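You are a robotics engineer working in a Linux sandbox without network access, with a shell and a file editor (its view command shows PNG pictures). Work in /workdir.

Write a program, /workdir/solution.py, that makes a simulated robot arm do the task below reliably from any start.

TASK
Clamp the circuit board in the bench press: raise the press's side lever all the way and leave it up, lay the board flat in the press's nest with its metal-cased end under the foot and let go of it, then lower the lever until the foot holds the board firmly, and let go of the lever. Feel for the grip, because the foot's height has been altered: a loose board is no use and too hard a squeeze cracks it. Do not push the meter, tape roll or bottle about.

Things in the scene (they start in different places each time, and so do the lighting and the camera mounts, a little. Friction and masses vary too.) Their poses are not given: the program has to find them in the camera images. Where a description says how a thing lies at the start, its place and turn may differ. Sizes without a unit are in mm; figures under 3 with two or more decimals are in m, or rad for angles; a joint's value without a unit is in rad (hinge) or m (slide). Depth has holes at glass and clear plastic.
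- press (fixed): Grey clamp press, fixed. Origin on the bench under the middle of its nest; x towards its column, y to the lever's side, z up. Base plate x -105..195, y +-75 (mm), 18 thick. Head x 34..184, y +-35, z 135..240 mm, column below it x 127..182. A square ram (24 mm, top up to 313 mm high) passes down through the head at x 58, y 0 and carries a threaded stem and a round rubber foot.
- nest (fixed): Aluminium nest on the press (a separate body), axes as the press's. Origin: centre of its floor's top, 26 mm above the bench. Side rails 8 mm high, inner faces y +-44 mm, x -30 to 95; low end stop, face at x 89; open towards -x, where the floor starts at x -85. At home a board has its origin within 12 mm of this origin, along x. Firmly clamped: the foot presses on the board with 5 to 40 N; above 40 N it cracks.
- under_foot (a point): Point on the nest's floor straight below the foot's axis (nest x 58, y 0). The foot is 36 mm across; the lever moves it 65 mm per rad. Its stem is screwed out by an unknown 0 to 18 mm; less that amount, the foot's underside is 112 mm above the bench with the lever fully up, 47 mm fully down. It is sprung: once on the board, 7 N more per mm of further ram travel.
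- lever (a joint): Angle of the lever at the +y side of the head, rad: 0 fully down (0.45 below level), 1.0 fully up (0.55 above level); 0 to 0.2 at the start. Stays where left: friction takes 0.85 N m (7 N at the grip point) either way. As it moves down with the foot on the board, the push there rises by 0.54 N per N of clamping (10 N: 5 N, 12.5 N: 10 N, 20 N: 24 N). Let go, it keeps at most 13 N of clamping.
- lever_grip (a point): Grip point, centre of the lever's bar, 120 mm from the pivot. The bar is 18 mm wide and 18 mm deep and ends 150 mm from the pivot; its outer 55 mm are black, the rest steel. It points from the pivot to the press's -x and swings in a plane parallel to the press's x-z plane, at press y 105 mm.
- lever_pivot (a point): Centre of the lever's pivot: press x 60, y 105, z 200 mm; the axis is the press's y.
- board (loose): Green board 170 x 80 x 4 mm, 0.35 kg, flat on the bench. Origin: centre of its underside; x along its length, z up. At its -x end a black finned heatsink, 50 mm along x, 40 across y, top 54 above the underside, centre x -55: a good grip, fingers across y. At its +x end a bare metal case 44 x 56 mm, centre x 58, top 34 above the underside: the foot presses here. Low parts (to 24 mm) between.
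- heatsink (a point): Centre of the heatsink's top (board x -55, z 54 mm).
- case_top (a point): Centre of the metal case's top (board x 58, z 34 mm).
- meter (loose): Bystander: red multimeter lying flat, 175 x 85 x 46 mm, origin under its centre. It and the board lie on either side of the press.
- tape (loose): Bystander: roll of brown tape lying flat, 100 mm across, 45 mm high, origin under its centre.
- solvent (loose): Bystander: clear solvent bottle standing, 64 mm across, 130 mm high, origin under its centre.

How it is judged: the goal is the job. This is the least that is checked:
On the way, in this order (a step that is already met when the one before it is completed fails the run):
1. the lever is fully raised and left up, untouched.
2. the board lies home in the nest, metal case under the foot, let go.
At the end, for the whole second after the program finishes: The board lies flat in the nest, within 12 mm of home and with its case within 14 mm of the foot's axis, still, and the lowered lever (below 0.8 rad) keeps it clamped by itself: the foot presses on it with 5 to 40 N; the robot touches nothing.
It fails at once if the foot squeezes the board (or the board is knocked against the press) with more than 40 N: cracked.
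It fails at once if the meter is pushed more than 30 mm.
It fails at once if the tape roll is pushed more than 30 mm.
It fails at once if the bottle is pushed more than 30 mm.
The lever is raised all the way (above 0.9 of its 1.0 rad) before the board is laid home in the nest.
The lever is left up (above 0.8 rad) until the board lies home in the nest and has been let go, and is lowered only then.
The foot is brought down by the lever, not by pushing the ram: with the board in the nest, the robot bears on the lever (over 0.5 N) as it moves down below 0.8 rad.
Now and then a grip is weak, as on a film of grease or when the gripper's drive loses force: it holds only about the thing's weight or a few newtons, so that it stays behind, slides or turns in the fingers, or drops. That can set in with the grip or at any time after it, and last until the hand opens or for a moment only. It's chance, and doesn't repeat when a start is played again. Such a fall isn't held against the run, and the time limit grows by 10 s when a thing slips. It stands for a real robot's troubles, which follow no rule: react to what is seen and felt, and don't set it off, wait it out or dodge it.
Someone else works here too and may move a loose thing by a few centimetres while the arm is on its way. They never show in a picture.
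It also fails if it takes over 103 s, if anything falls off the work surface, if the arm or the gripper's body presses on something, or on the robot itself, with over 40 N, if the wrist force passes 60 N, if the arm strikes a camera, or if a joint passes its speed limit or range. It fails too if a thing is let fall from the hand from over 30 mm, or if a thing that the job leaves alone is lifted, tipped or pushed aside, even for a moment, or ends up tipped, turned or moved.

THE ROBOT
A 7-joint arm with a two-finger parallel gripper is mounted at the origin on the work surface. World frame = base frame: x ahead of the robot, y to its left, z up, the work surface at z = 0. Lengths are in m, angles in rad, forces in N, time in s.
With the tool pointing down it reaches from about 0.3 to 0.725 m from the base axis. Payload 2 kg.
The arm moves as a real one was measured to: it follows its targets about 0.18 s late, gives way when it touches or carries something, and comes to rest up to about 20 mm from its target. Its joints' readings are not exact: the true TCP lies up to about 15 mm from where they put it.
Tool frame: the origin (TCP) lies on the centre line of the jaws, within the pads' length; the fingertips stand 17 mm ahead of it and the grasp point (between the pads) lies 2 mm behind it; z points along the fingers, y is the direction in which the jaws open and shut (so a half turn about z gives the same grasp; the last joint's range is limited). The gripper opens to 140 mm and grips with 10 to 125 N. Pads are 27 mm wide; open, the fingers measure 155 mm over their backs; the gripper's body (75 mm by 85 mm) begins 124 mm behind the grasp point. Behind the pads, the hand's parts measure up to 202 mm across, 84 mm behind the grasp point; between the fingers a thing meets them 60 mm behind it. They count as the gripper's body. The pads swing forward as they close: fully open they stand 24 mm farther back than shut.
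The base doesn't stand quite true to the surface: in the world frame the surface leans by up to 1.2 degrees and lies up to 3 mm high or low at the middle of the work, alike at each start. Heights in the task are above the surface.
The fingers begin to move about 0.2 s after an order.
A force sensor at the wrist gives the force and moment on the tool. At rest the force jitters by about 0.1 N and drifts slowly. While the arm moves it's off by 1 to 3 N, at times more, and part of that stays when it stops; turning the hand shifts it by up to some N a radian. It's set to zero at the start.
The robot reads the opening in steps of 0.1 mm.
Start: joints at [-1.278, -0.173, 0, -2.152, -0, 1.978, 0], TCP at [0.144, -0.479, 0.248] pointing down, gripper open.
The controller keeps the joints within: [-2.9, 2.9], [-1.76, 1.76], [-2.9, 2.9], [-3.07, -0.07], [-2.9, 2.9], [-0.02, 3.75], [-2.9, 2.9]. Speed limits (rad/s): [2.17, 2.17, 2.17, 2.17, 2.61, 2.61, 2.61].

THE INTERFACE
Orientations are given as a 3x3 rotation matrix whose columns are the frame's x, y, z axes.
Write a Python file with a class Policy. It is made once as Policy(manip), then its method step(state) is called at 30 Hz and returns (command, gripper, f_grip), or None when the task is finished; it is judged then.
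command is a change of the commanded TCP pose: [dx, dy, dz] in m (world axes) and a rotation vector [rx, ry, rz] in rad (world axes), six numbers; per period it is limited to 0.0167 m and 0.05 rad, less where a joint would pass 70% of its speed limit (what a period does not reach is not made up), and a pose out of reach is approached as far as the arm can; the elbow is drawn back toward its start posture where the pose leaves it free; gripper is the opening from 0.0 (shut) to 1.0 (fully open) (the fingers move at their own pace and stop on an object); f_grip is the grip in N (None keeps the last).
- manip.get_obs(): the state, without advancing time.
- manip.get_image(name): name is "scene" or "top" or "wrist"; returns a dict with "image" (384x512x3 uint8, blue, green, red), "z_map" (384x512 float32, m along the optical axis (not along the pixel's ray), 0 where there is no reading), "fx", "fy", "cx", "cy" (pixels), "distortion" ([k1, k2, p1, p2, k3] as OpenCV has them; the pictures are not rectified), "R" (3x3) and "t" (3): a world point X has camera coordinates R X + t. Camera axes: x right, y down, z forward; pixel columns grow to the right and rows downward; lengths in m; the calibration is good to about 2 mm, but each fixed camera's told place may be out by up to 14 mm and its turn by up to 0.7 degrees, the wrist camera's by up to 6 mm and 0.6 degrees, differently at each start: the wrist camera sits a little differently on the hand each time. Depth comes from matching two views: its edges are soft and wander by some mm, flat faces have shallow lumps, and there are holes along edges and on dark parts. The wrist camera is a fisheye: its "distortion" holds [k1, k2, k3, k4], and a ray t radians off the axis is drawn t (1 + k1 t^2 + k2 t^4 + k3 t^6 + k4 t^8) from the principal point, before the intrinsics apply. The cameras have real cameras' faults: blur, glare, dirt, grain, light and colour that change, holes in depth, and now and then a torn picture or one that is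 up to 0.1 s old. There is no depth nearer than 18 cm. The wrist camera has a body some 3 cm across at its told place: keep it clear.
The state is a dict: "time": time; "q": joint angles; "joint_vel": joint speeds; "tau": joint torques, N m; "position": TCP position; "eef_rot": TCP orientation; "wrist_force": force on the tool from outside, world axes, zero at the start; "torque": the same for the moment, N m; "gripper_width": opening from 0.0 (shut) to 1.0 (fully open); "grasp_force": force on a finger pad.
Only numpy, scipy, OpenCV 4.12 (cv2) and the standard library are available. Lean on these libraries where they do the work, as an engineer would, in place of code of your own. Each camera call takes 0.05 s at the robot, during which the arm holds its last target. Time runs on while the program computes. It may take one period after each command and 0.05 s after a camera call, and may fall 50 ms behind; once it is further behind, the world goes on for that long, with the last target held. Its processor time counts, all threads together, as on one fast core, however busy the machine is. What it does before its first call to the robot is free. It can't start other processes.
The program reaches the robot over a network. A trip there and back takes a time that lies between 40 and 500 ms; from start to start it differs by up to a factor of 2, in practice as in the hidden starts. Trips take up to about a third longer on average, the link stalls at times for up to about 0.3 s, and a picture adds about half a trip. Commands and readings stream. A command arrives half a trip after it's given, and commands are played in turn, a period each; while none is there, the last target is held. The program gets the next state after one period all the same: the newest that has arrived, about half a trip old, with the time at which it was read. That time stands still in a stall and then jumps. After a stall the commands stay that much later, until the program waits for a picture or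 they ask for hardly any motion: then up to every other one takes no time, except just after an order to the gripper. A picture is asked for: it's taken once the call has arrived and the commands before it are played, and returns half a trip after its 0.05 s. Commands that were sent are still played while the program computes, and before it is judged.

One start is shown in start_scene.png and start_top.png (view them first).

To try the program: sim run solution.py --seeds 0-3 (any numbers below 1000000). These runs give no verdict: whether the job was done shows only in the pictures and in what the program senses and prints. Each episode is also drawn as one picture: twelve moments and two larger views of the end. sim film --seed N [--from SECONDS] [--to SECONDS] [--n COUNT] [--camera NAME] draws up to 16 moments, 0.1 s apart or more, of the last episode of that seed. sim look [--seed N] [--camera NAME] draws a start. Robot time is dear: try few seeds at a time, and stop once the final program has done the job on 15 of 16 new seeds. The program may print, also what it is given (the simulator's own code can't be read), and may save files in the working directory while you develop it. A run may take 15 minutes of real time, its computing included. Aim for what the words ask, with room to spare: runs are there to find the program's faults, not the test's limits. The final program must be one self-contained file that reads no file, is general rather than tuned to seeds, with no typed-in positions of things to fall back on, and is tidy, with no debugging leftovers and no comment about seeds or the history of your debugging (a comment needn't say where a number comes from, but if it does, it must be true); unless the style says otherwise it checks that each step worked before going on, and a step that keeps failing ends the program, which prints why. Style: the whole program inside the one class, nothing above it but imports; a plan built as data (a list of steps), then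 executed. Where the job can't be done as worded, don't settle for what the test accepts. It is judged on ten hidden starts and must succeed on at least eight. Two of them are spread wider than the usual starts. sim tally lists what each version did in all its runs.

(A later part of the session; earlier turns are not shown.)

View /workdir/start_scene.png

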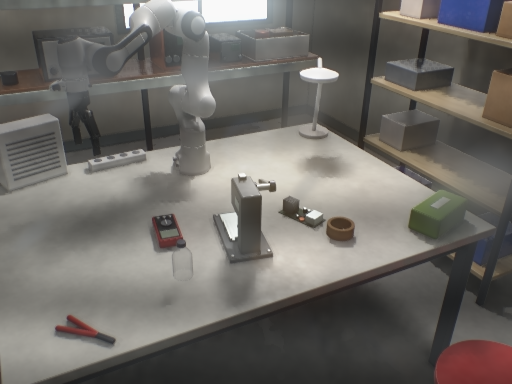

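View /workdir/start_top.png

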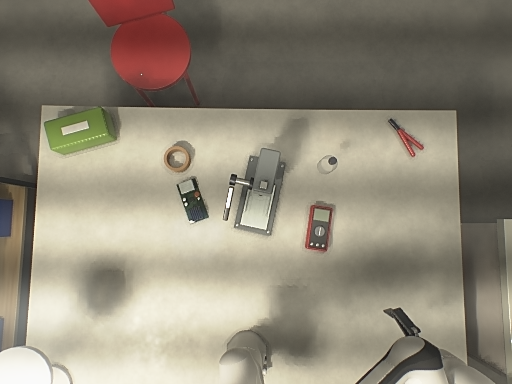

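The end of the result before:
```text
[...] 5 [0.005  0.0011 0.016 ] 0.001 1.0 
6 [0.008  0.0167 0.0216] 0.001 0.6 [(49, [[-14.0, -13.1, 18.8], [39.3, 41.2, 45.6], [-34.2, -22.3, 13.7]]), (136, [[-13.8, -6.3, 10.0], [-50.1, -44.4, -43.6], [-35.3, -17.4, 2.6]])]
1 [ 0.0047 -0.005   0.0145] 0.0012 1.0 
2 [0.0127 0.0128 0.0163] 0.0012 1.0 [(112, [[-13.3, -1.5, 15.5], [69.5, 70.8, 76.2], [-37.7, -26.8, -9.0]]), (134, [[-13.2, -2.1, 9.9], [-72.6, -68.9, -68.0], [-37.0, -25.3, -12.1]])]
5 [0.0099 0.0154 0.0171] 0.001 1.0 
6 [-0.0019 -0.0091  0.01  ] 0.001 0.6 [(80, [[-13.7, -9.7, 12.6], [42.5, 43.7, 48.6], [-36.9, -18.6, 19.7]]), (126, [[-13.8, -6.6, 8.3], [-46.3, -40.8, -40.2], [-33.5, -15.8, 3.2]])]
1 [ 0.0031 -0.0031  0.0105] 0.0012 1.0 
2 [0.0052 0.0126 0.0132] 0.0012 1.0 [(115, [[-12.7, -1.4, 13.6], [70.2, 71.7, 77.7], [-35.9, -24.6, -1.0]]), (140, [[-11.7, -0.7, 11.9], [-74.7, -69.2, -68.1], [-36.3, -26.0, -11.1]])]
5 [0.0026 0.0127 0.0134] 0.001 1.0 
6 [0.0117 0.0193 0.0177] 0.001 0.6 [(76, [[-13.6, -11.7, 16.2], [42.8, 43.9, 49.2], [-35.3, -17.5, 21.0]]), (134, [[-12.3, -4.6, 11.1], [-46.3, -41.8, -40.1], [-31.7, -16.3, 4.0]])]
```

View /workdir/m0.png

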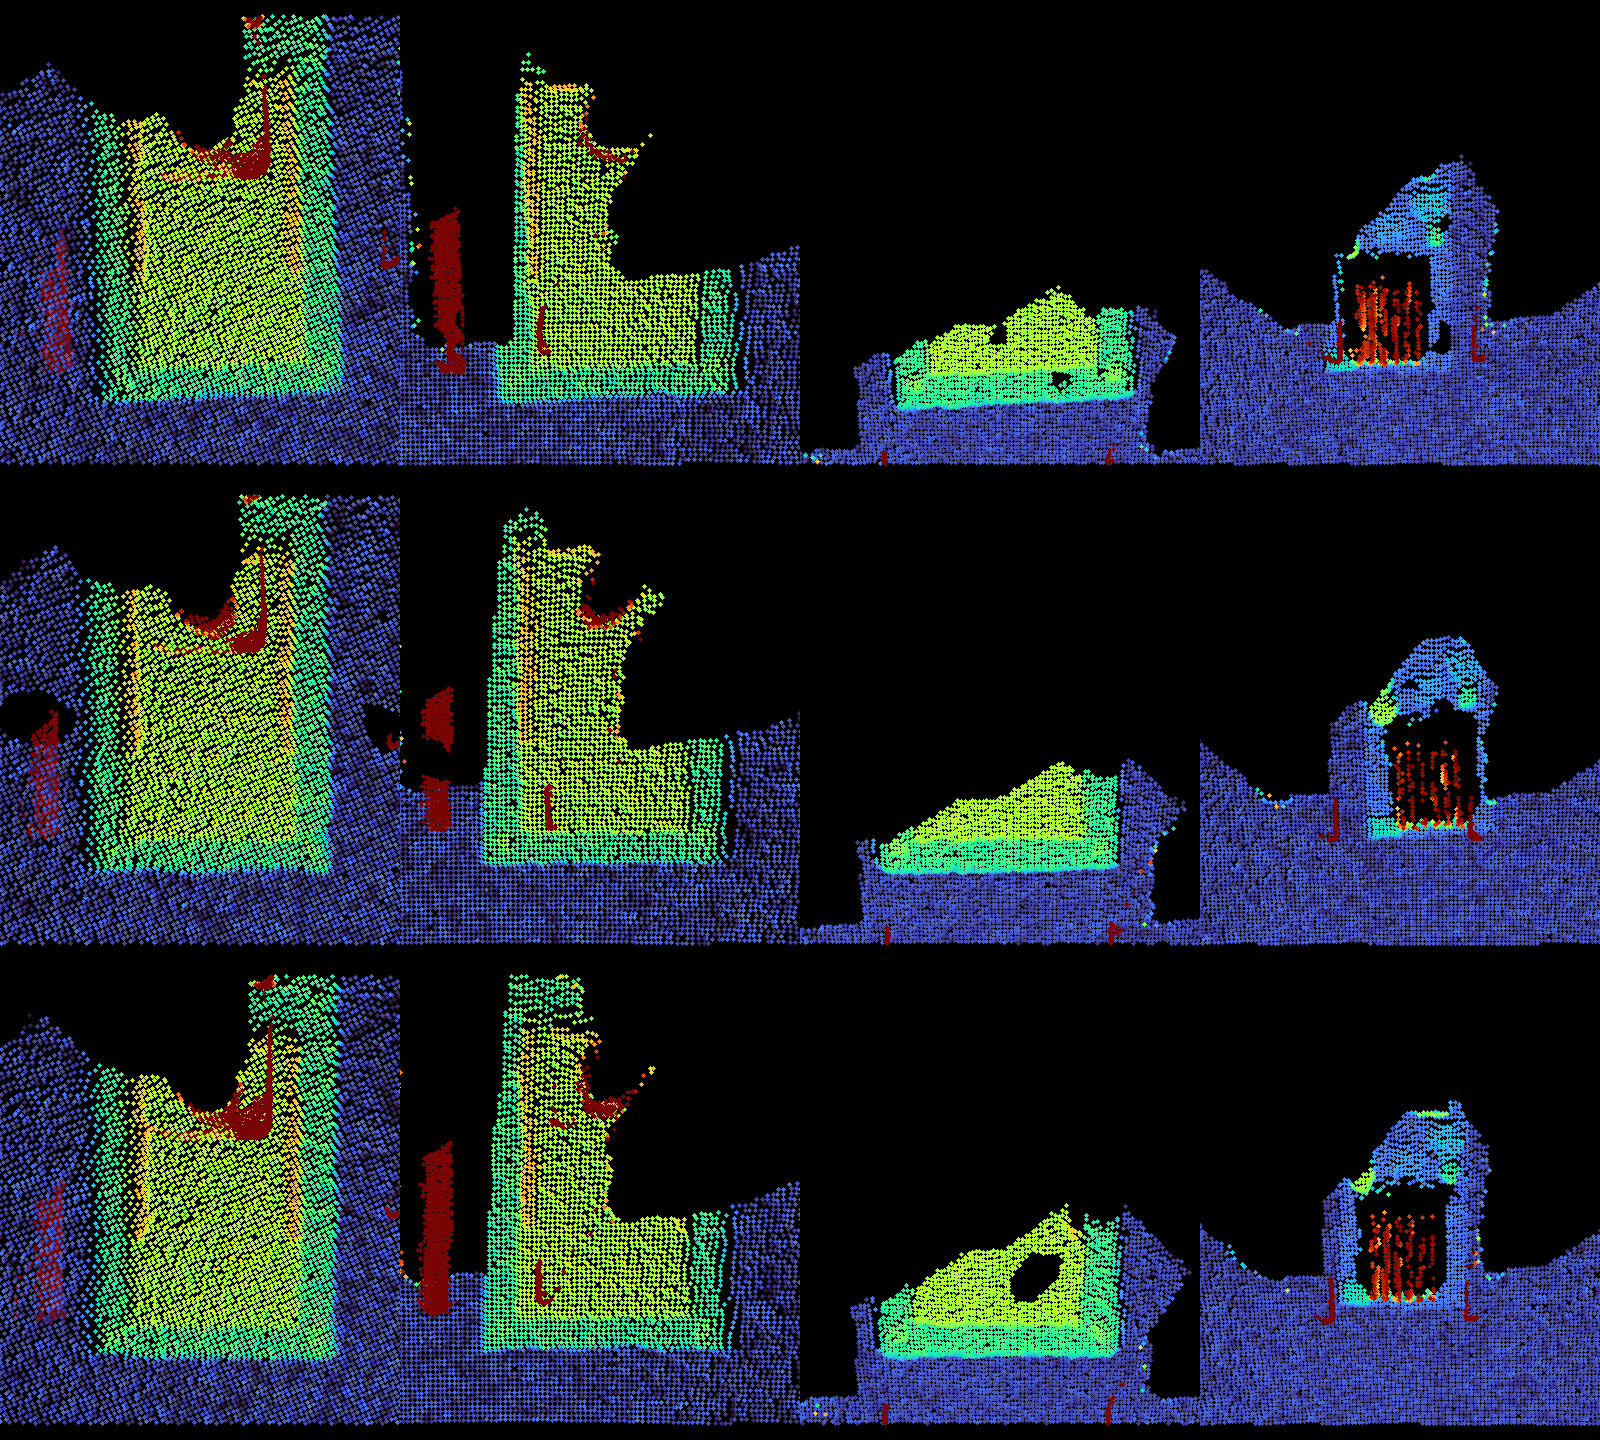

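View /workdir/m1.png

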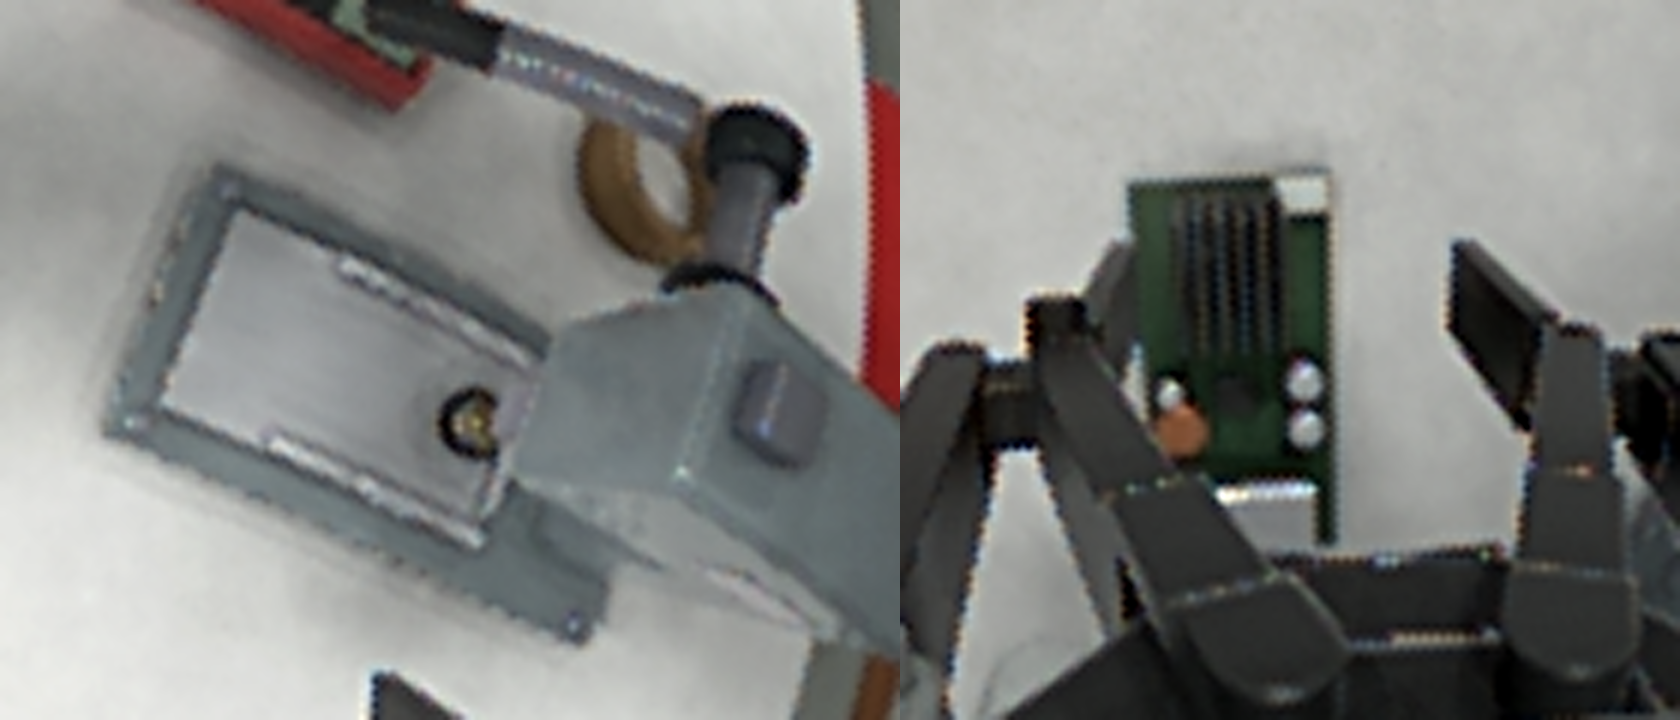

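```bash
cd /workdir; cat > solution.py <<'E'
import cv2
import numpy as np
from scipy.optimize import least_squares
from scipy.spatial.transform import Rotation


class Policy:
    """Clamps a circuit board in a bench press.

    The top camera finds things roughly. The wrist camera then measures each from close by, so
    that the arm's own errors cancel. Contacts are felt with the wrist force sensor.
    Poses are 4x4 matrices. Lengths are in m, except in the shape tables, which are in mm.
    """

    # A step is an action and a check; when either fails, the plan resumes at `redo`.
    PLAN = [
        dict(name="find the press", do="_find_press", check="_press_measured",
             redo="find the press", tries=3),
        dict(name="raise the lever", do="_raise_lever", check="_lever_is_up",
             redo="raise the lever", tries=4),
        dict(name="grip the board", do="_grip_board", check="_board_gripped",
             redo="grip the board", tries=5),
        dict(name="carry the board", do="_carry_board", check="_board_over_nest",
             redo="grip the board", tries=4),
        dict(name="lay the board in the nest", do="_lay_board", check="_board_is_home",
             redo="grip the board", tries=3),
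        dict(name="lower the lever", do="_lower_lever", check="_board_is_clamped",
             redo="lower the lever", tries=3),
    ]

    # solids: x, y and z ranges, and the outline's look (1 lighter inside, -1 darker, 0 unused).
    # levels: x and y ranges, band of heights seen there, weight; later rows cover earlier ones.
    # faces: x and y ranges and height of flat tops that give good depth.
    PRESS = dict(
        solids=[(-105, 195, -75, 75, 0, 18, -1), (-85, 95, -52, 52, 18, 26, 1),
                (-30, 95, 44, 52, 26, 34, 0), (-30, 95, -52, -44, 26, 34, 0),
                (34, 184, -35, 35, 135, 240, 0), (127, 182, -35, 35, 18, 135, 0)],
        levels=[(-125, 215, -95, 95, -12, 9, 1), (-105, 195, -75, 75, 9, 23, 1),
                (-85, 95, -52, 52, 21, 40, 1), (34, 184, -35, 35, 215, 325, 1)],
        faces=[])
    BOARD = dict(
        solids=[(-85, 85, -40, 40, 0, 4, -1), (36, 80, -28, 28, 4, 34, 1),
                (-80, -30, -20, 20, 4, 54, 0), (-88, -66, 19, 43, 4, 12, 0)],
        levels=[(-97, 97, -52, 52, -40, 8, 0.4), (-85, 85, -40, 40, -3, 26, 0.4),
                (-80, -30, -20, 20, 43, 64, 2), (36, 80, -28, 28, 26, 42, 1)],
        faces=[(-78, -32, -18, 18, 54), (42, 74, -22, 22, 34), (-82, -30, -37, -24, 4),
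               (-62, -30, 24, 37, 4), (-26, -14, -16, 16, 4)])

    NEST_FLOOR = 0.026
    PIVOT = np.array([0.060, 0.105, 0.200])
    LEVER_DROOP = 0.45        # rad below level at lever angle 0
    GRIP_RADIUS = 0.120
    BAR_HALF = 0.009
    HEATSINK_X = -0.055
    FINGERTIP = 0.017         # ahead of the TCP
    JAW_SPAN = 0.140

    GRIP_HEIGHT = 0.038       # TCP above the board's underside
    LOOK_HEIGHT = 0.100       # TCP above the board's underside while looking at it
    CARRY_HEIGHT = 0.060      # board above the bench: clears the meter and the tape
    ENTRY_HEIGHT = 0.017      # board above the nest's floor: between the rails and the foot
    LANE_X = -0.165           # press x at which the hand passes in front of the lever
    BOARD_OPENING = 0.58
    CLAMP_PUSH = 10.0         # N on the lever beyond its friction: about 18 N of clamping
    BUMP_FORCE = 22.0

    DT = 1 / 30
    CELL = 0.004              # height map resolution
    DOWN = np.diag([1.0, -1.0, -1.0, 1.0])

    class Setback(Exception):
        """Something did not work; the message says what."""

    def __init__(self, manip):
        self.manip = manip
        self.state = None
        self.goal = None          # where the TCP should be
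        self.sent = None          # the commanded pose so far
        self.trim = np.zeros(6)   # added to the goal to make up for sag and joint friction
        self.opening, self.grip_force = 1.0, 30.0
        self.rays = {}
        self.mount = None         # told pose of the wrist camera on the tool
        self.mount_shift = np.zeros(3)
        self.press = self.board = self.lever = None
        self.held = None          # the board's pose in the tool frame, while gripped
        self.set_down_at = None
        self.program = self._run()

    def step(self, state):
        self.state = state
        if self.goal is None:
            self.goal = self.sent = self._tool()
        if next(self.program, "finished") == "finished":
            return None
        command = self._difference(self._nudged(self.goal, self.trim), self.sent)
        command /= max(1.0, np.linalg.norm(command[:3]) / 0.016, np.linalg.norm(command[3:]) / 0.048)
        self.sent = self._nudged(self.sent, command)
        return command, self.opening, self.grip_force

    def _run(self):
        names = [step["name"] for step in self.PLAN]
        failures = dict.fromkeys(names, 0)
        index = 0
        while index < len(self.PLAN):
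            step = self.PLAN[index]
            try:
                yield from getattr(self, step["do"])()
                self._say(f"{step['name']}: {getattr(self, step['check'])()}")
                index += 1
            except self.Setback as why:
                failures[step["name"]] += 1
                self._say(f"could not {step['name']}: {why}")
                yield from self._put_down()
                if failures[step["name"]] >= step["tries"]:
                    self._say(f"giving up: '{step['name']}' failed {step['tries']} times")
                    return
                index = names.index(step["redo"])

    def _say(self, text):
        print(f"[{self.state['time']:5.1f} s] {text}")

    def _require(self, condition, why):
        if not condition:
            raise self.Setback(why)

    #STEPS

    # ------------------------------------------------------------------ poses

    @staticmethod
    def _pose(x=0.0, y=0.0, z=0.0, yaw=0.0):
        pose = np.eye(4)
        pose[:3, :3] = Rotation.from_rotvec([0, 0, yaw]).as_matrix()
        pose[:3, 3] = x, y, z
        return pose

    @staticmethod
    def _nudged(pose, change):
        """The pose shifted and turned by six numbers in its parent's axes."""
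        result = pose.copy()
        result[:3, 3] += change[:3]
        result[:3, :3] = Rotation.from_rotvec(change[3:]).as_matrix() @ pose[:3, :3]
        return result

    @staticmethod
    def _difference(pose, origin):
        turn = Rotation.from_matrix(pose[:3, :3] @ origin[:3, :3].T).as_rotvec()
        return np.r_[pose[:3, 3] - origin[:3, 3], turn]

    def _offset(self, pose, frame):
        """Shift and turn of the pose from the frame, in the frame's axes."""
        return self._difference(np.linalg.inv(frame) @ pose, np.eye(4))

    @staticmethod
    def _out_of(frame, points):
        return points @ frame[:3, :3].T + frame[:3, 3]

    @staticmethod
    def _into(frame, points):
        return (points - frame[:3, 3]) @ frame[:3, :3]

    def _tool(self):
        pose = np.eye(4)
        pose[:3, :3], pose[:3, 3] = self.state["eef_rot"], self.state["position"]
        return pose

    def _hand_at(self, frame, x, y, z):
        """Tool pose at a point of the frame, pointing down, jaws across the frame's y."""
        return frame @ self._pose(x, y, z) @ self.DOWN

    # ------------------------------------------------------------------ seeing

    def _look(self, name):
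        """Takes a picture and adds the camera's pose and the points seen."""
        view = dict(self.manip.get_image(name))
        self.state = self.manip.get_obs()
        camera = np.eye(4)
        camera[:3, :3], camera[:3, 3] = view["R"].T, -view["R"].T @ view["t"]
        view["K"] = np.array([[view["fx"], 0, view["cx"]], [0, view["fy"], view["cy"]], [0, 0, 1]])
        if name not in self.rays:
            height, width = view["z_map"].shape
            pixels = np.mgrid[:height, :width][::-1].reshape(2, -1, 1).transpose(1, 2, 0)
            lens = cv2.fisheye if name == "wrist" else cv2
            flat = lens.undistortPoints(np.ascontiguousarray(pixels, float), view["K"], view["distortion"])
            self.rays[name] = np.c_[flat[:, 0], np.ones(len(flat))]
        depth = view["z_map"].ravel()
        valid = (depth > 0) & (np.abs(self.rays[name]).max(axis=1) < 2)
        if name == "wrist":
            if self.mount is None:
                self.mount = np.linalg.inv(self._tool()) @ camera
            view["tool"] = camera @ np.linalg.inv(self.mount)
            view["gap"] = self.state["gripper_width"] * self.JAW_SPAN
            camera[:3, 3] += view["tool"][:3, :3] @ self.mount_shift
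        view["camera"] = camera
        view["points"] = self._out_of(camera, self.rays[name][valid] * depth[valid, None])
        return view

    def _calibrate_wrist_camera(self):
        """Finds how the wrist camera sits on the hand from where it sees the open pads."""
        shifts = []
        for _ in range(2):
            view = self._look("wrist")
            x, y, z = self._into(view["tool"], view["points"]).T
            near = (abs(x) < 0.03) & (abs(z + 0.02) < 0.025) & (abs(abs(y) - view["gap"] / 2) < 0.015)
            pads = [near & (side * y > 0) for side in (1, -1)]
            if min(pad.sum() for pad in pads) >= 25:
                rear_edge = np.mean([np.percentile(x[pad], 5) for pad in pads])
                middle = np.mean([np.median(y[pad]) for pad in pads])
                shifts.append([-0.0135 - rear_edge, -middle, 0.0])
        if shifts:
            self.mount_shift = self.mount_shift + np.clip(np.mean(shifts, axis=0), -0.008, 0.008)

    def _on_bench(self, view, pose, reach=0.3):
        """The pose, kept in place and heading, laid on the bench as this view sees it."""
        points = view["points"][::3] - [pose[0, 3], pose[1, 3], 0]
        points = points[(np.hypot(points[:, 0], points[:, 1]) < reach) & (abs(points[:, 2]) < 0.06)]
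        self._require(len(points) > 200, "the bench is not in sight")
        basis = np.c_[points[:, :2], np.ones(len(points))]
        plane = np.array([0, 0, np.percentile(points[:, 2], 35)])
        for band in (0.014, 0.009, 0.006, 0.004):
            flat = abs(points[:, 2] - basis @ plane) < band
            plane = np.linalg.lstsq(basis[flat], points[flat, 2], rcond=None)[0]
        heading = np.arctan2(pose[1, 0], pose[0, 0])
        level = self._pose(pose[0, 3], pose[1, 3], plane[2], heading)
        return self._nudged(level, np.array([0, 0, 0, plane[1], -plane[0], 0]))

    def _match(self, view, shape, frame, reach, yaws):
        """Slides and turns the shape's height pattern over the frame's x-y plane.

        Returns the best pose and the share of the pattern that is confirmed there.
        """
        rows = np.array(shape["levels"], float)
        half = int(np.hypot(abs(rows[0, :2]).max(), abs(rows[0, 2:4]).max()) / 1000 / self.CELL) + 1
        grid_x, grid_y = np.mgrid[-half:half + 1, -half:half + 1] * self.CELL * 1000
        pattern = np.zeros(grid_x.shape + (len(rows),), np.float32)
        for k, (x0, x1, y0, y1, _, _, weight) in enumerate(rows):
            cover = (np.clip(np.minimum(grid_x - x0, x1 - grid_x) / (self.CELL * 1000) + 0.5, 0, 1)
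                     * np.clip(np.minimum(grid_y - y0, y1 - grid_y) / (self.CELL * 1000) + 0.5, 0, 1))
            pattern *= 1 - cover[..., None]
            pattern[..., k] = cover * weight

        points = view["points"]
        if "tool" in view:
            x, y, z = self._into(view["tool"], points).T
            points = points[(abs(x) > 0.025) | (abs(y) < view["gap"] / 2 - 0.006) | (z > 0.022)]
        points = self._into(frame, points)
        span = np.round(np.array(reach) / self.CELL).astype(int)
        size = 2 * (span + half) + 1
        cells = np.round(points[:, :2] / self.CELL).astype(int) + span + half
        inside = ((cells >= 0) & (cells < size)).all(axis=1)
        heights = np.full(size, -np.inf)
        np.maximum.at(heights, tuple(cells[inside].T), points[inside, 2] * 1000)
        in_band = (heights[..., None] > rows[:, 4]) & (heights[..., None] < rows[:, 5])
        votes = (np.isfinite(heights)[..., None] * (2 * in_band - 1)).astype(np.float32)

        best_score, best_pose = -np.inf, None
        for yaw in yaws:
            turn = cv2.getRotationMatrix2D((half, half), np.degrees(yaw), 1)
            scores = cv2.matchTemplate(votes, cv2.warpAffine(pattern, turn, grid_x.shape), cv2.TM_CCORR)
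            if scores.max() > best_score:
                cell = np.array(np.unravel_index(scores.argmax(), scores.shape))
                best_score, best_pose = scores.max(), self._pose(*(cell - span) * self.CELL, 0, yaw)
        return frame @ best_pose, best_score / pattern.sum()

    def _project(self, view, points):
        local = self._into(view["camera"], points)[:, None]
        return cv2.fisheye.projectPoints(local, np.zeros(3), np.zeros(3), view["K"], view["distortion"])[0][:, 0]

    def _hidden(self, view, points, frame, boxes):
        """Which points lie behind one of the boxes (mm, in the frame), seen from the camera."""
        eye = self._into(frame, view["camera"][:3, 3])
        ray = self._into(frame, points) - eye + 1e-9
        ranges = np.array(boxes, float)[:, :6].reshape(-1, 1, 3, 2) / 1000
        crossings = (ranges - eye[:, None]) / ray[..., None]
        enter, leave = crossings.min(axis=3).max(axis=2), crossings.max(axis=3).min(axis=2)
        return ((enter < leave) & (enter < 0.995) & (leave > 0)).any(axis=0)

    def _hand_boxes(self, gap):
        """Boxes (mm, tool frame) that contain the hand at this jaw gap."""
        inner = gap * 500
        tip = 20 - 24 * (gap / self.JAW_SPAN) ** 2
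        finger = [(-17, 17, inner - 2, inner + 13, -70, tip), (-19, 19, inner, 110, -125, tip - 52),
                  (-21, 21, 0.65 * inner, 110, -125, tip - 80)]
        other = [(x0, x1, -y1, -y0, z0, z1) for x0, x1, y0, y1, z0, z1 in finger]
        return finger + other + [(-19, 40, -70, 70, -200, -122)]

    def _outline(self, view, shape, pose, covers):
        """Visible outline samples of the shape: points, outward directions and looks."""
        eye = self._into(pose, view["camera"][:3, 3]) * 1000
        samples = []
        for solid in shape["solids"]:
            ranges, look = np.reshape(solid[:6], (3, 2)), solid[6]
            for axis, side in np.ndindex(2, 2) if look else ():
                outward = np.eye(3)[axis] * (2 * side - 1)
                facing = (eye[axis] - ranges[axis, side]) * outward[axis] > 0
                for along in np.arange(ranges[1 - axis, 0] + 4, ranges[1 - axis, 1] - 3, 3.0):
                    point = np.full(3, float(ranges[2, 0 if facing else 1]))
                    point[axis], point[1 - axis] = ranges[axis, side], along
                    samples.append(np.r_[point / 1000, outward, look])
        samples = np.array(samples)
        clear_of = self._out_of(pose, samples[:, :3] + 0.001 * samples[:, 3:6])
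        hidden = self._hidden(view, clear_of, pose, shape["solids"])
        for frame, boxes in [(view["tool"], self._hand_boxes(view["gap"])), *covers]:
            hidden |= self._hidden(view, clear_of, frame, boxes)
        return samples[~hidden, :3], samples[~hidden, 3:6], samples[~hidden, 6]

    def _fit(self, view, shape, guess, doubt, covers=()):
        """Fits the shape to the wrist picture's edges and to the depth of its flat faces.

        `doubt` is the guess's uncertainty along and about its own axes, `covers` lists
        (frame, boxes) that hide parts of it. Returns the pose and the share of outline found.
        """
        points, outward, looks = self._outline(view, shape, guess, covers)
        if len(points) < 12:
            return guess, 0.0
        doubt = np.array(doubt)

        def moved(change):
            return guess @ self._nudged(np.eye(4), change)

        # Edge strength across the outline, and how far each pose change moves the outline.
        pixels = self._project(view, self._out_of(guess, points))
        along = self._project(view, self._out_of(guess, points + 0.001 * np.cross([0, 0, 1], outward))) - pixels
        along /= np.linalg.norm(along, axis=1, keepdims=True)
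        across = along[:, ::-1] * [-1, 1]
        slope = np.stack([((self._project(view, self._out_of(moved(1e-4 * unit), points)) - pixels)
                           * across).sum(axis=1) / 1e-4 for unit in np.eye(6)], axis=1)
        steps = np.arange(-10, 10.01, 0.25)
        shade = np.log(cv2.cvtColor(view["image"], cv2.COLOR_BGR2GRAY).astype(np.float32) + 40)
        shade = cv2.GaussianBlur(shade, (0, 0), 0.6)
        profile = 0
        for beside in (-1, 0, 1):
            at = (pixels + beside * along)[:, None] + steps[:, None] * across[:, None]
            profile = profile + cv2.remap(shade, at.astype(np.float32), None, cv2.INTER_CUBIC) / 3
        strength = -looks[:, None] * np.gradient(profile, steps, axis=1)
        rows = np.arange(len(points))

        def step_index(shift):
            return np.clip(np.round((shift - steps[0]) * 4).astype(int), 0, len(steps) - 1)

        # The in-plane change that most of the outline agrees on starts the fine fit.
        planar = [0, 1, 5]
        trials = np.stack(np.meshgrid(*[np.linspace(-2, 2, 17)] * 3), axis=-1).reshape(-1, 3)
        support = np.tanh(strength / 0.08)[rows, step_index((trials * doubt[planar]) @ slope[:, planar].T)]
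        change = np.zeros(6)
        change[planar] = trials[np.argmax(support.mean(axis=1) - 0.01 * (trials ** 2).sum(axis=1))] * doubt[planar]

        nearby = self._into(guess, view["points"])
        nearby = nearby[(abs(nearby) < 0.11).all(axis=1)]
        for window in (1.75, 1.25):
            distance = abs(steps - (slope @ change)[:, None])
            peak = np.where(distance <= window, strength, -1).argmax(axis=1)
            found = (strength[rows, peak] > 0.015) & (distance[rows, peak] < window - 0.25)
            local = self._into(self._nudged(np.eye(4), change), nearby) * 1000
            level = np.full(len(nearby), np.nan)
            for x0, x1, y0, y1, z in shape["faces"]:
                level[((local > [x0, y0, z - 9]) & (local < [x1, y1, z + 9])).all(axis=1)] = z / 1000
            on_face = np.isfinite(level)

            def misfit(trial):
                edges = (slope[found] @ trial - steps[peak[found]]) / 0.6
                depths = (self._into(self._nudged(np.eye(4), trial), nearby[on_face])[:, 2] - level[on_face]) / 0.004
                return np.r_[edges, depths, trial / doubt]

            change = least_squares(misfit, change, loss="soft_l1", x_scale=doubt, max_nfev=12).x
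        agrees = found & (abs(slope @ change - steps[peak]) < 0.8)
        return moved(change), agrees.mean()

    def _lever_angle(self, view, press):
        """The lever's angle from the depth of its bar's upper side, or None if it is not seen."""
        x, y, z = (self._into(press, view["points"]) - self.PIVOT).T
        radius = np.hypot(x, z)
        tool_x, tool_y, tool_z = self._into(view["tool"], view["points"]).T
        on_hand = (abs(tool_x) < 0.025) & (tool_z < 0.025)
        angles = np.arctan2(z, -x) - self.BAR_HALF / np.maximum(radius, 0.01) + self.LEVER_DROOP
        bar = (abs(y) < 0.009) & (radius > 0.06) & (radius < 0.145) & (abs(angles - 0.5) < 0.65) & ~on_hand
        return float(np.median(angles[bar])) if bar.sum() >= 15 else None
E
cat > off.py <<'E'
import pickle,glob,cv2,numpy as np,time
from solution import Policy
np.set_printoptions(precision=1,suppress=True,linewidth=150)
class M:
    def get_image(s,n): return s.cur[1]
    def get_obs(s): return s.cur[2]
def draw(p,v,items,box=(130,130,390,290),k=3):
    x0,y0,x1,y1=box
    I=cv2.resize(v['image'][y0:y1,x0:x1],None,fx=k,fy=k,interpolation=cv2.INTER_CUBIC)
    I=np.clip(255*(I/255.)**.7,0,255).astype(np.uint8)
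    for shape,pose,cov,col in items:
        pts,_,_=p._outline(v,shape,pose,cov)
        if len(pts):
          for u in p._project(v,p._out_of(pose,pts)): cv2.circle(I,tuple(np.round((u-[x0,y0]+.5)*k-.5).astype(int)),0,col,-1)
    return I
if __name__=='__main__':
  out=[]
  for f in sorted(glob.glob('data/p2*')):
    log,ims,res=pickle.load(open(f,'rb')); m=M(); p=Policy(m)
    def look(i): m.cur=ims[i]; p.state=ims[i][2]; return p._look(ims[i][0])
    v=look(0); t=time.process_time(); b=p._on_bench(v,p._pose(.55,0),.45)
    pr,s1=p._match(v,p.PRESS,b,(.2,.3),np.arange(-1,1.01,.07)); bo,s2=p._match(v,p.BOARD,b,(.3,.55),np.arange(-1.7,1.7,.1))
    print(f,res,pr[:2,3]*1e3,s1,bo[:2,3]*1e3,s2,time.process_time()-t)
    look(2); p._calibrate_wrist_camera(); print('mount',p.mount_shift*1e3)
    row=[];ref=None
    for i in (2,1,3,5):
        v=look(i); t=time.process_time(); g,s=p._match(v,p.PRESS,p._on_bench(v,pr),(.04,.04),np.arange(-.12,.121,.02))
        T,q=p._fit(v,p.PRESS,g,(.003,.003,.0005,.001,.001,.02)); ref=T if ref is None else ref
        print(i,round(s,2),round(q,2),p._offset(T,g)*1e3,p._offset(T,ref)*1e3,p._lever_angle(v,T),round(time.process_time()-t,2))
        if i in(2,5): row.append(draw(p,v,[(p.PRESS,T,(),(0,0,255))]))
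    v=look(6); g,s=p._match(v,p.BOARD,p._on_bench(v,bo),(.06,.06),np.arange(-.4,.41,.04)); T,q=p._fit(v,p.BOARD,g,(.004,.004,.002,.005,.005,.06))
    print('board',round(s,2),round(q,2),p._offset(T,g)*1e3); row.append(draw(p,v,[(p.BOARD,T,(),(0,0,255))],(200,130,330,290)))
    out.append(np.hstack(row))
  cv2.imwrite('m0.png',np.vstack(out[:4]))
E
python3 off.py
```

View /workdir/m0.png

```text
data/p2_133040.pkl [(np.float64(0.55), np.float64(-0.006000000000000005), np.float64(-0.15707963267948966)), (np.float64(0.382), np.float64(0.31800000000000006), np.float64(-0.15707963267948966))] [546.  -8.] 0.56376654 [378.1 319.9] 0.5500535 1.2562553699999999
mount [4.6 2.3 0. ]
2 0.27 0.99 [  2.9  -0.6  -2.2   0.3  -0.1 -25.1] [ 0.  0.  0.  0.  0. -0.] 0.19394492165438942 0.19
1 0.5 0.82 [  1.5   2.4  -1.9  -0.3   0.9 -12.8] [ -5.2  -5.1  -2.2 -11.1   6.4  12.3] 0.17795451680542596 0.37
3 0.17 0.95 [  5.3  -1.4   0.3  -0.    0.2 -10.1] [-1.6  3.2  2.   1.4  2.5 15. ] None 0.26
5 0.18 0.88 [ 5.6 -1.3 -0.  -0.1  0.1 -8.4] [-1.4  3.3  1.8  1.3  2.1 16.7] None 0.27
board 0.43 0.77 [  1.3   4.2  -2.  -19.1  -2.3  29. ]
data/p2_133042.pkl [(np.float64(0.5700000000000001), np.float64(0.09399999999999997), np.float64(-0.20943951023931956)), (np.float64(0.5700000000000001), np.float64(-0.19), np.float64(0.15707963267948966))] [562. 100.] 0.5593477 [ 570. -192.] 0.59125465 1.2210815629999994
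mount [1.6 0.6 0. ]
2 0.3 0.91 [ 3.3  2.1 -0.3  0.3 -0.2 25.5] [ 0.  0. -0.  0.  0.  0.] 0.10115147025307344 0.13
1 0.49 0.85 [ 4.8  0.7 -0.   0.   0.2  7.9] [ -6.6  -5.1  -2.5 -12.1   7.6   2.5] 0.09776057470150801 0.34
3 0.16 0.76 [ 3.2  1.4 -0.  -0.   0.1 25.4] [-4.   3.4  0.8  1.7  3.4 -0.1] None 0.26
5 0.18 0.81 [ 2.9  6.3  0.  -0.   0.2 36.6] [-4.2  4.3  0.9  1.7  3.2 11.1] None 0.27
board 0.38 0.82 [-0.6  0.6 -0.3 -0.8 -1.2 16. ]
data/p2_133047.pkl [(np.float64(0.5940000000000001), np.float64(-0.025999999999999968), np.float64(-0.05235987755982989)), (np.float64(0.402), np.float64(0.29400000000000004), np.float64(0.6283185307179586))] [590. -28.] 0.5340751 [402. 296.] 0.49033472 1.2371892969999996
mount [-0.2  2.2  0. ]
2 0.31 0.96 [-0.   1.2 -0.1  0.3 -0.1 23. ] [-0.  0.  0. -0.  0.  0.] 0.11167824418799666 0.11
1 0.51 0.85 [ 3.8 -0.1 -2.7 -0.3  0.1 13.2] [ -8.3  -5.1  -7.5 -10.9  11.5  10.3] 0.12589822026961717 0.33
3 0.22 0.91 [ 4.6  4.2  0.1 -0.1  0.1 37. ] [-3.3  3.1 -0.4  0.5  3.1 14. ] None 0.26
5 0.22 0.81 [ 4.6  3.7 -0.2 -0.1  0.1 24.4] [-3.3  2.6 -0.7  0.6  3.2  1.4] None 0.27
board 0.44 0.9 [  2.7  -4.2   0.2  -3.2 -17.5 -67. ]
data/p2_133049.pkl [(np.float64(0.494), np.float64(0.122), np.float64(-0.15707963267948966)), (np.float64(0.48200000000000004), np.float64(-0.422), np.float64(-0.5759586531581288))] [486. 120.] 0.53593075 [ 478. -424.] 0.57501435 1.2302726039999996
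mount [-0.3 -0.9  0. ]
2 0.29 0.91 [ 3.5 -0.7 -1.   0.4 -0.2  0.1] [ 0. -0.  0.  0. -0. -0.] 0.10938129849240974 0.14
1 0.5 0.8 [ 3.2  0.5 -1.5 -0.4 -0.1  2.6] [ -8.   -7.2  -2.3 -19.7   6.3   2.5] 0.1076122371345008 0.33
3 0.19 0.62 [ 2.3  2.2 -0.5 -0.  -0.   6.9] [-5.4  6.8  1.3  1.9  3.6 46.8] None 0.25
5 0.19 0.67 [  3.4  -0.8  -0.3   0.    0.  -35.1] [-4.2  3.9  1.5  1.8  3.9  4.7] None 0.25
board 0.47 0.86 [  2.8  -1.   -0.5  -0.6  -2.4 -19.1]
data/p2_133228.pkl [(np.float64(0.502), np.float64(0.02200000000000002), np.float64(0.10471975511965978)), (np.float64(0.526), np.float64(0.37), np.float64(-0.47123889803846897))] [498.  20.] 0.52246726 [526. 372.] 0.4889472 1.1853725199999996
mount [-1.4 -1.3  0. ]
2 0.31 0.74 [ 1.4  2.1 -0.1  0.4 -0.1 19.5] [ 0. -0.  0. -0.  0.  0.] 0.04046149104633501 0.15
1 0.51 0.97 [ 4.4 -0.6 -1.8 -0.1  0.4 22.3] [ -5.2  -6.7  -4.3 -15.7   5.3   2.8] 0.05076493112713559 0.32
3 0.22 0.97 [ 4.5  3.4  0.6  0.   0.3 19.8] [-0.9  1.3  1.1  0.2  2.3  0.3] None 0.26
5 0.23 0.92 [ 4.4  3.1  0.4  0.1  0.3 16.6] [-1.   1.   0.9  0.2  2.4 -2.9] None 0.26
board 0.43 0.78 [ 6.6  7.8 -0.7 -6.8 -7.8 71.3]
```

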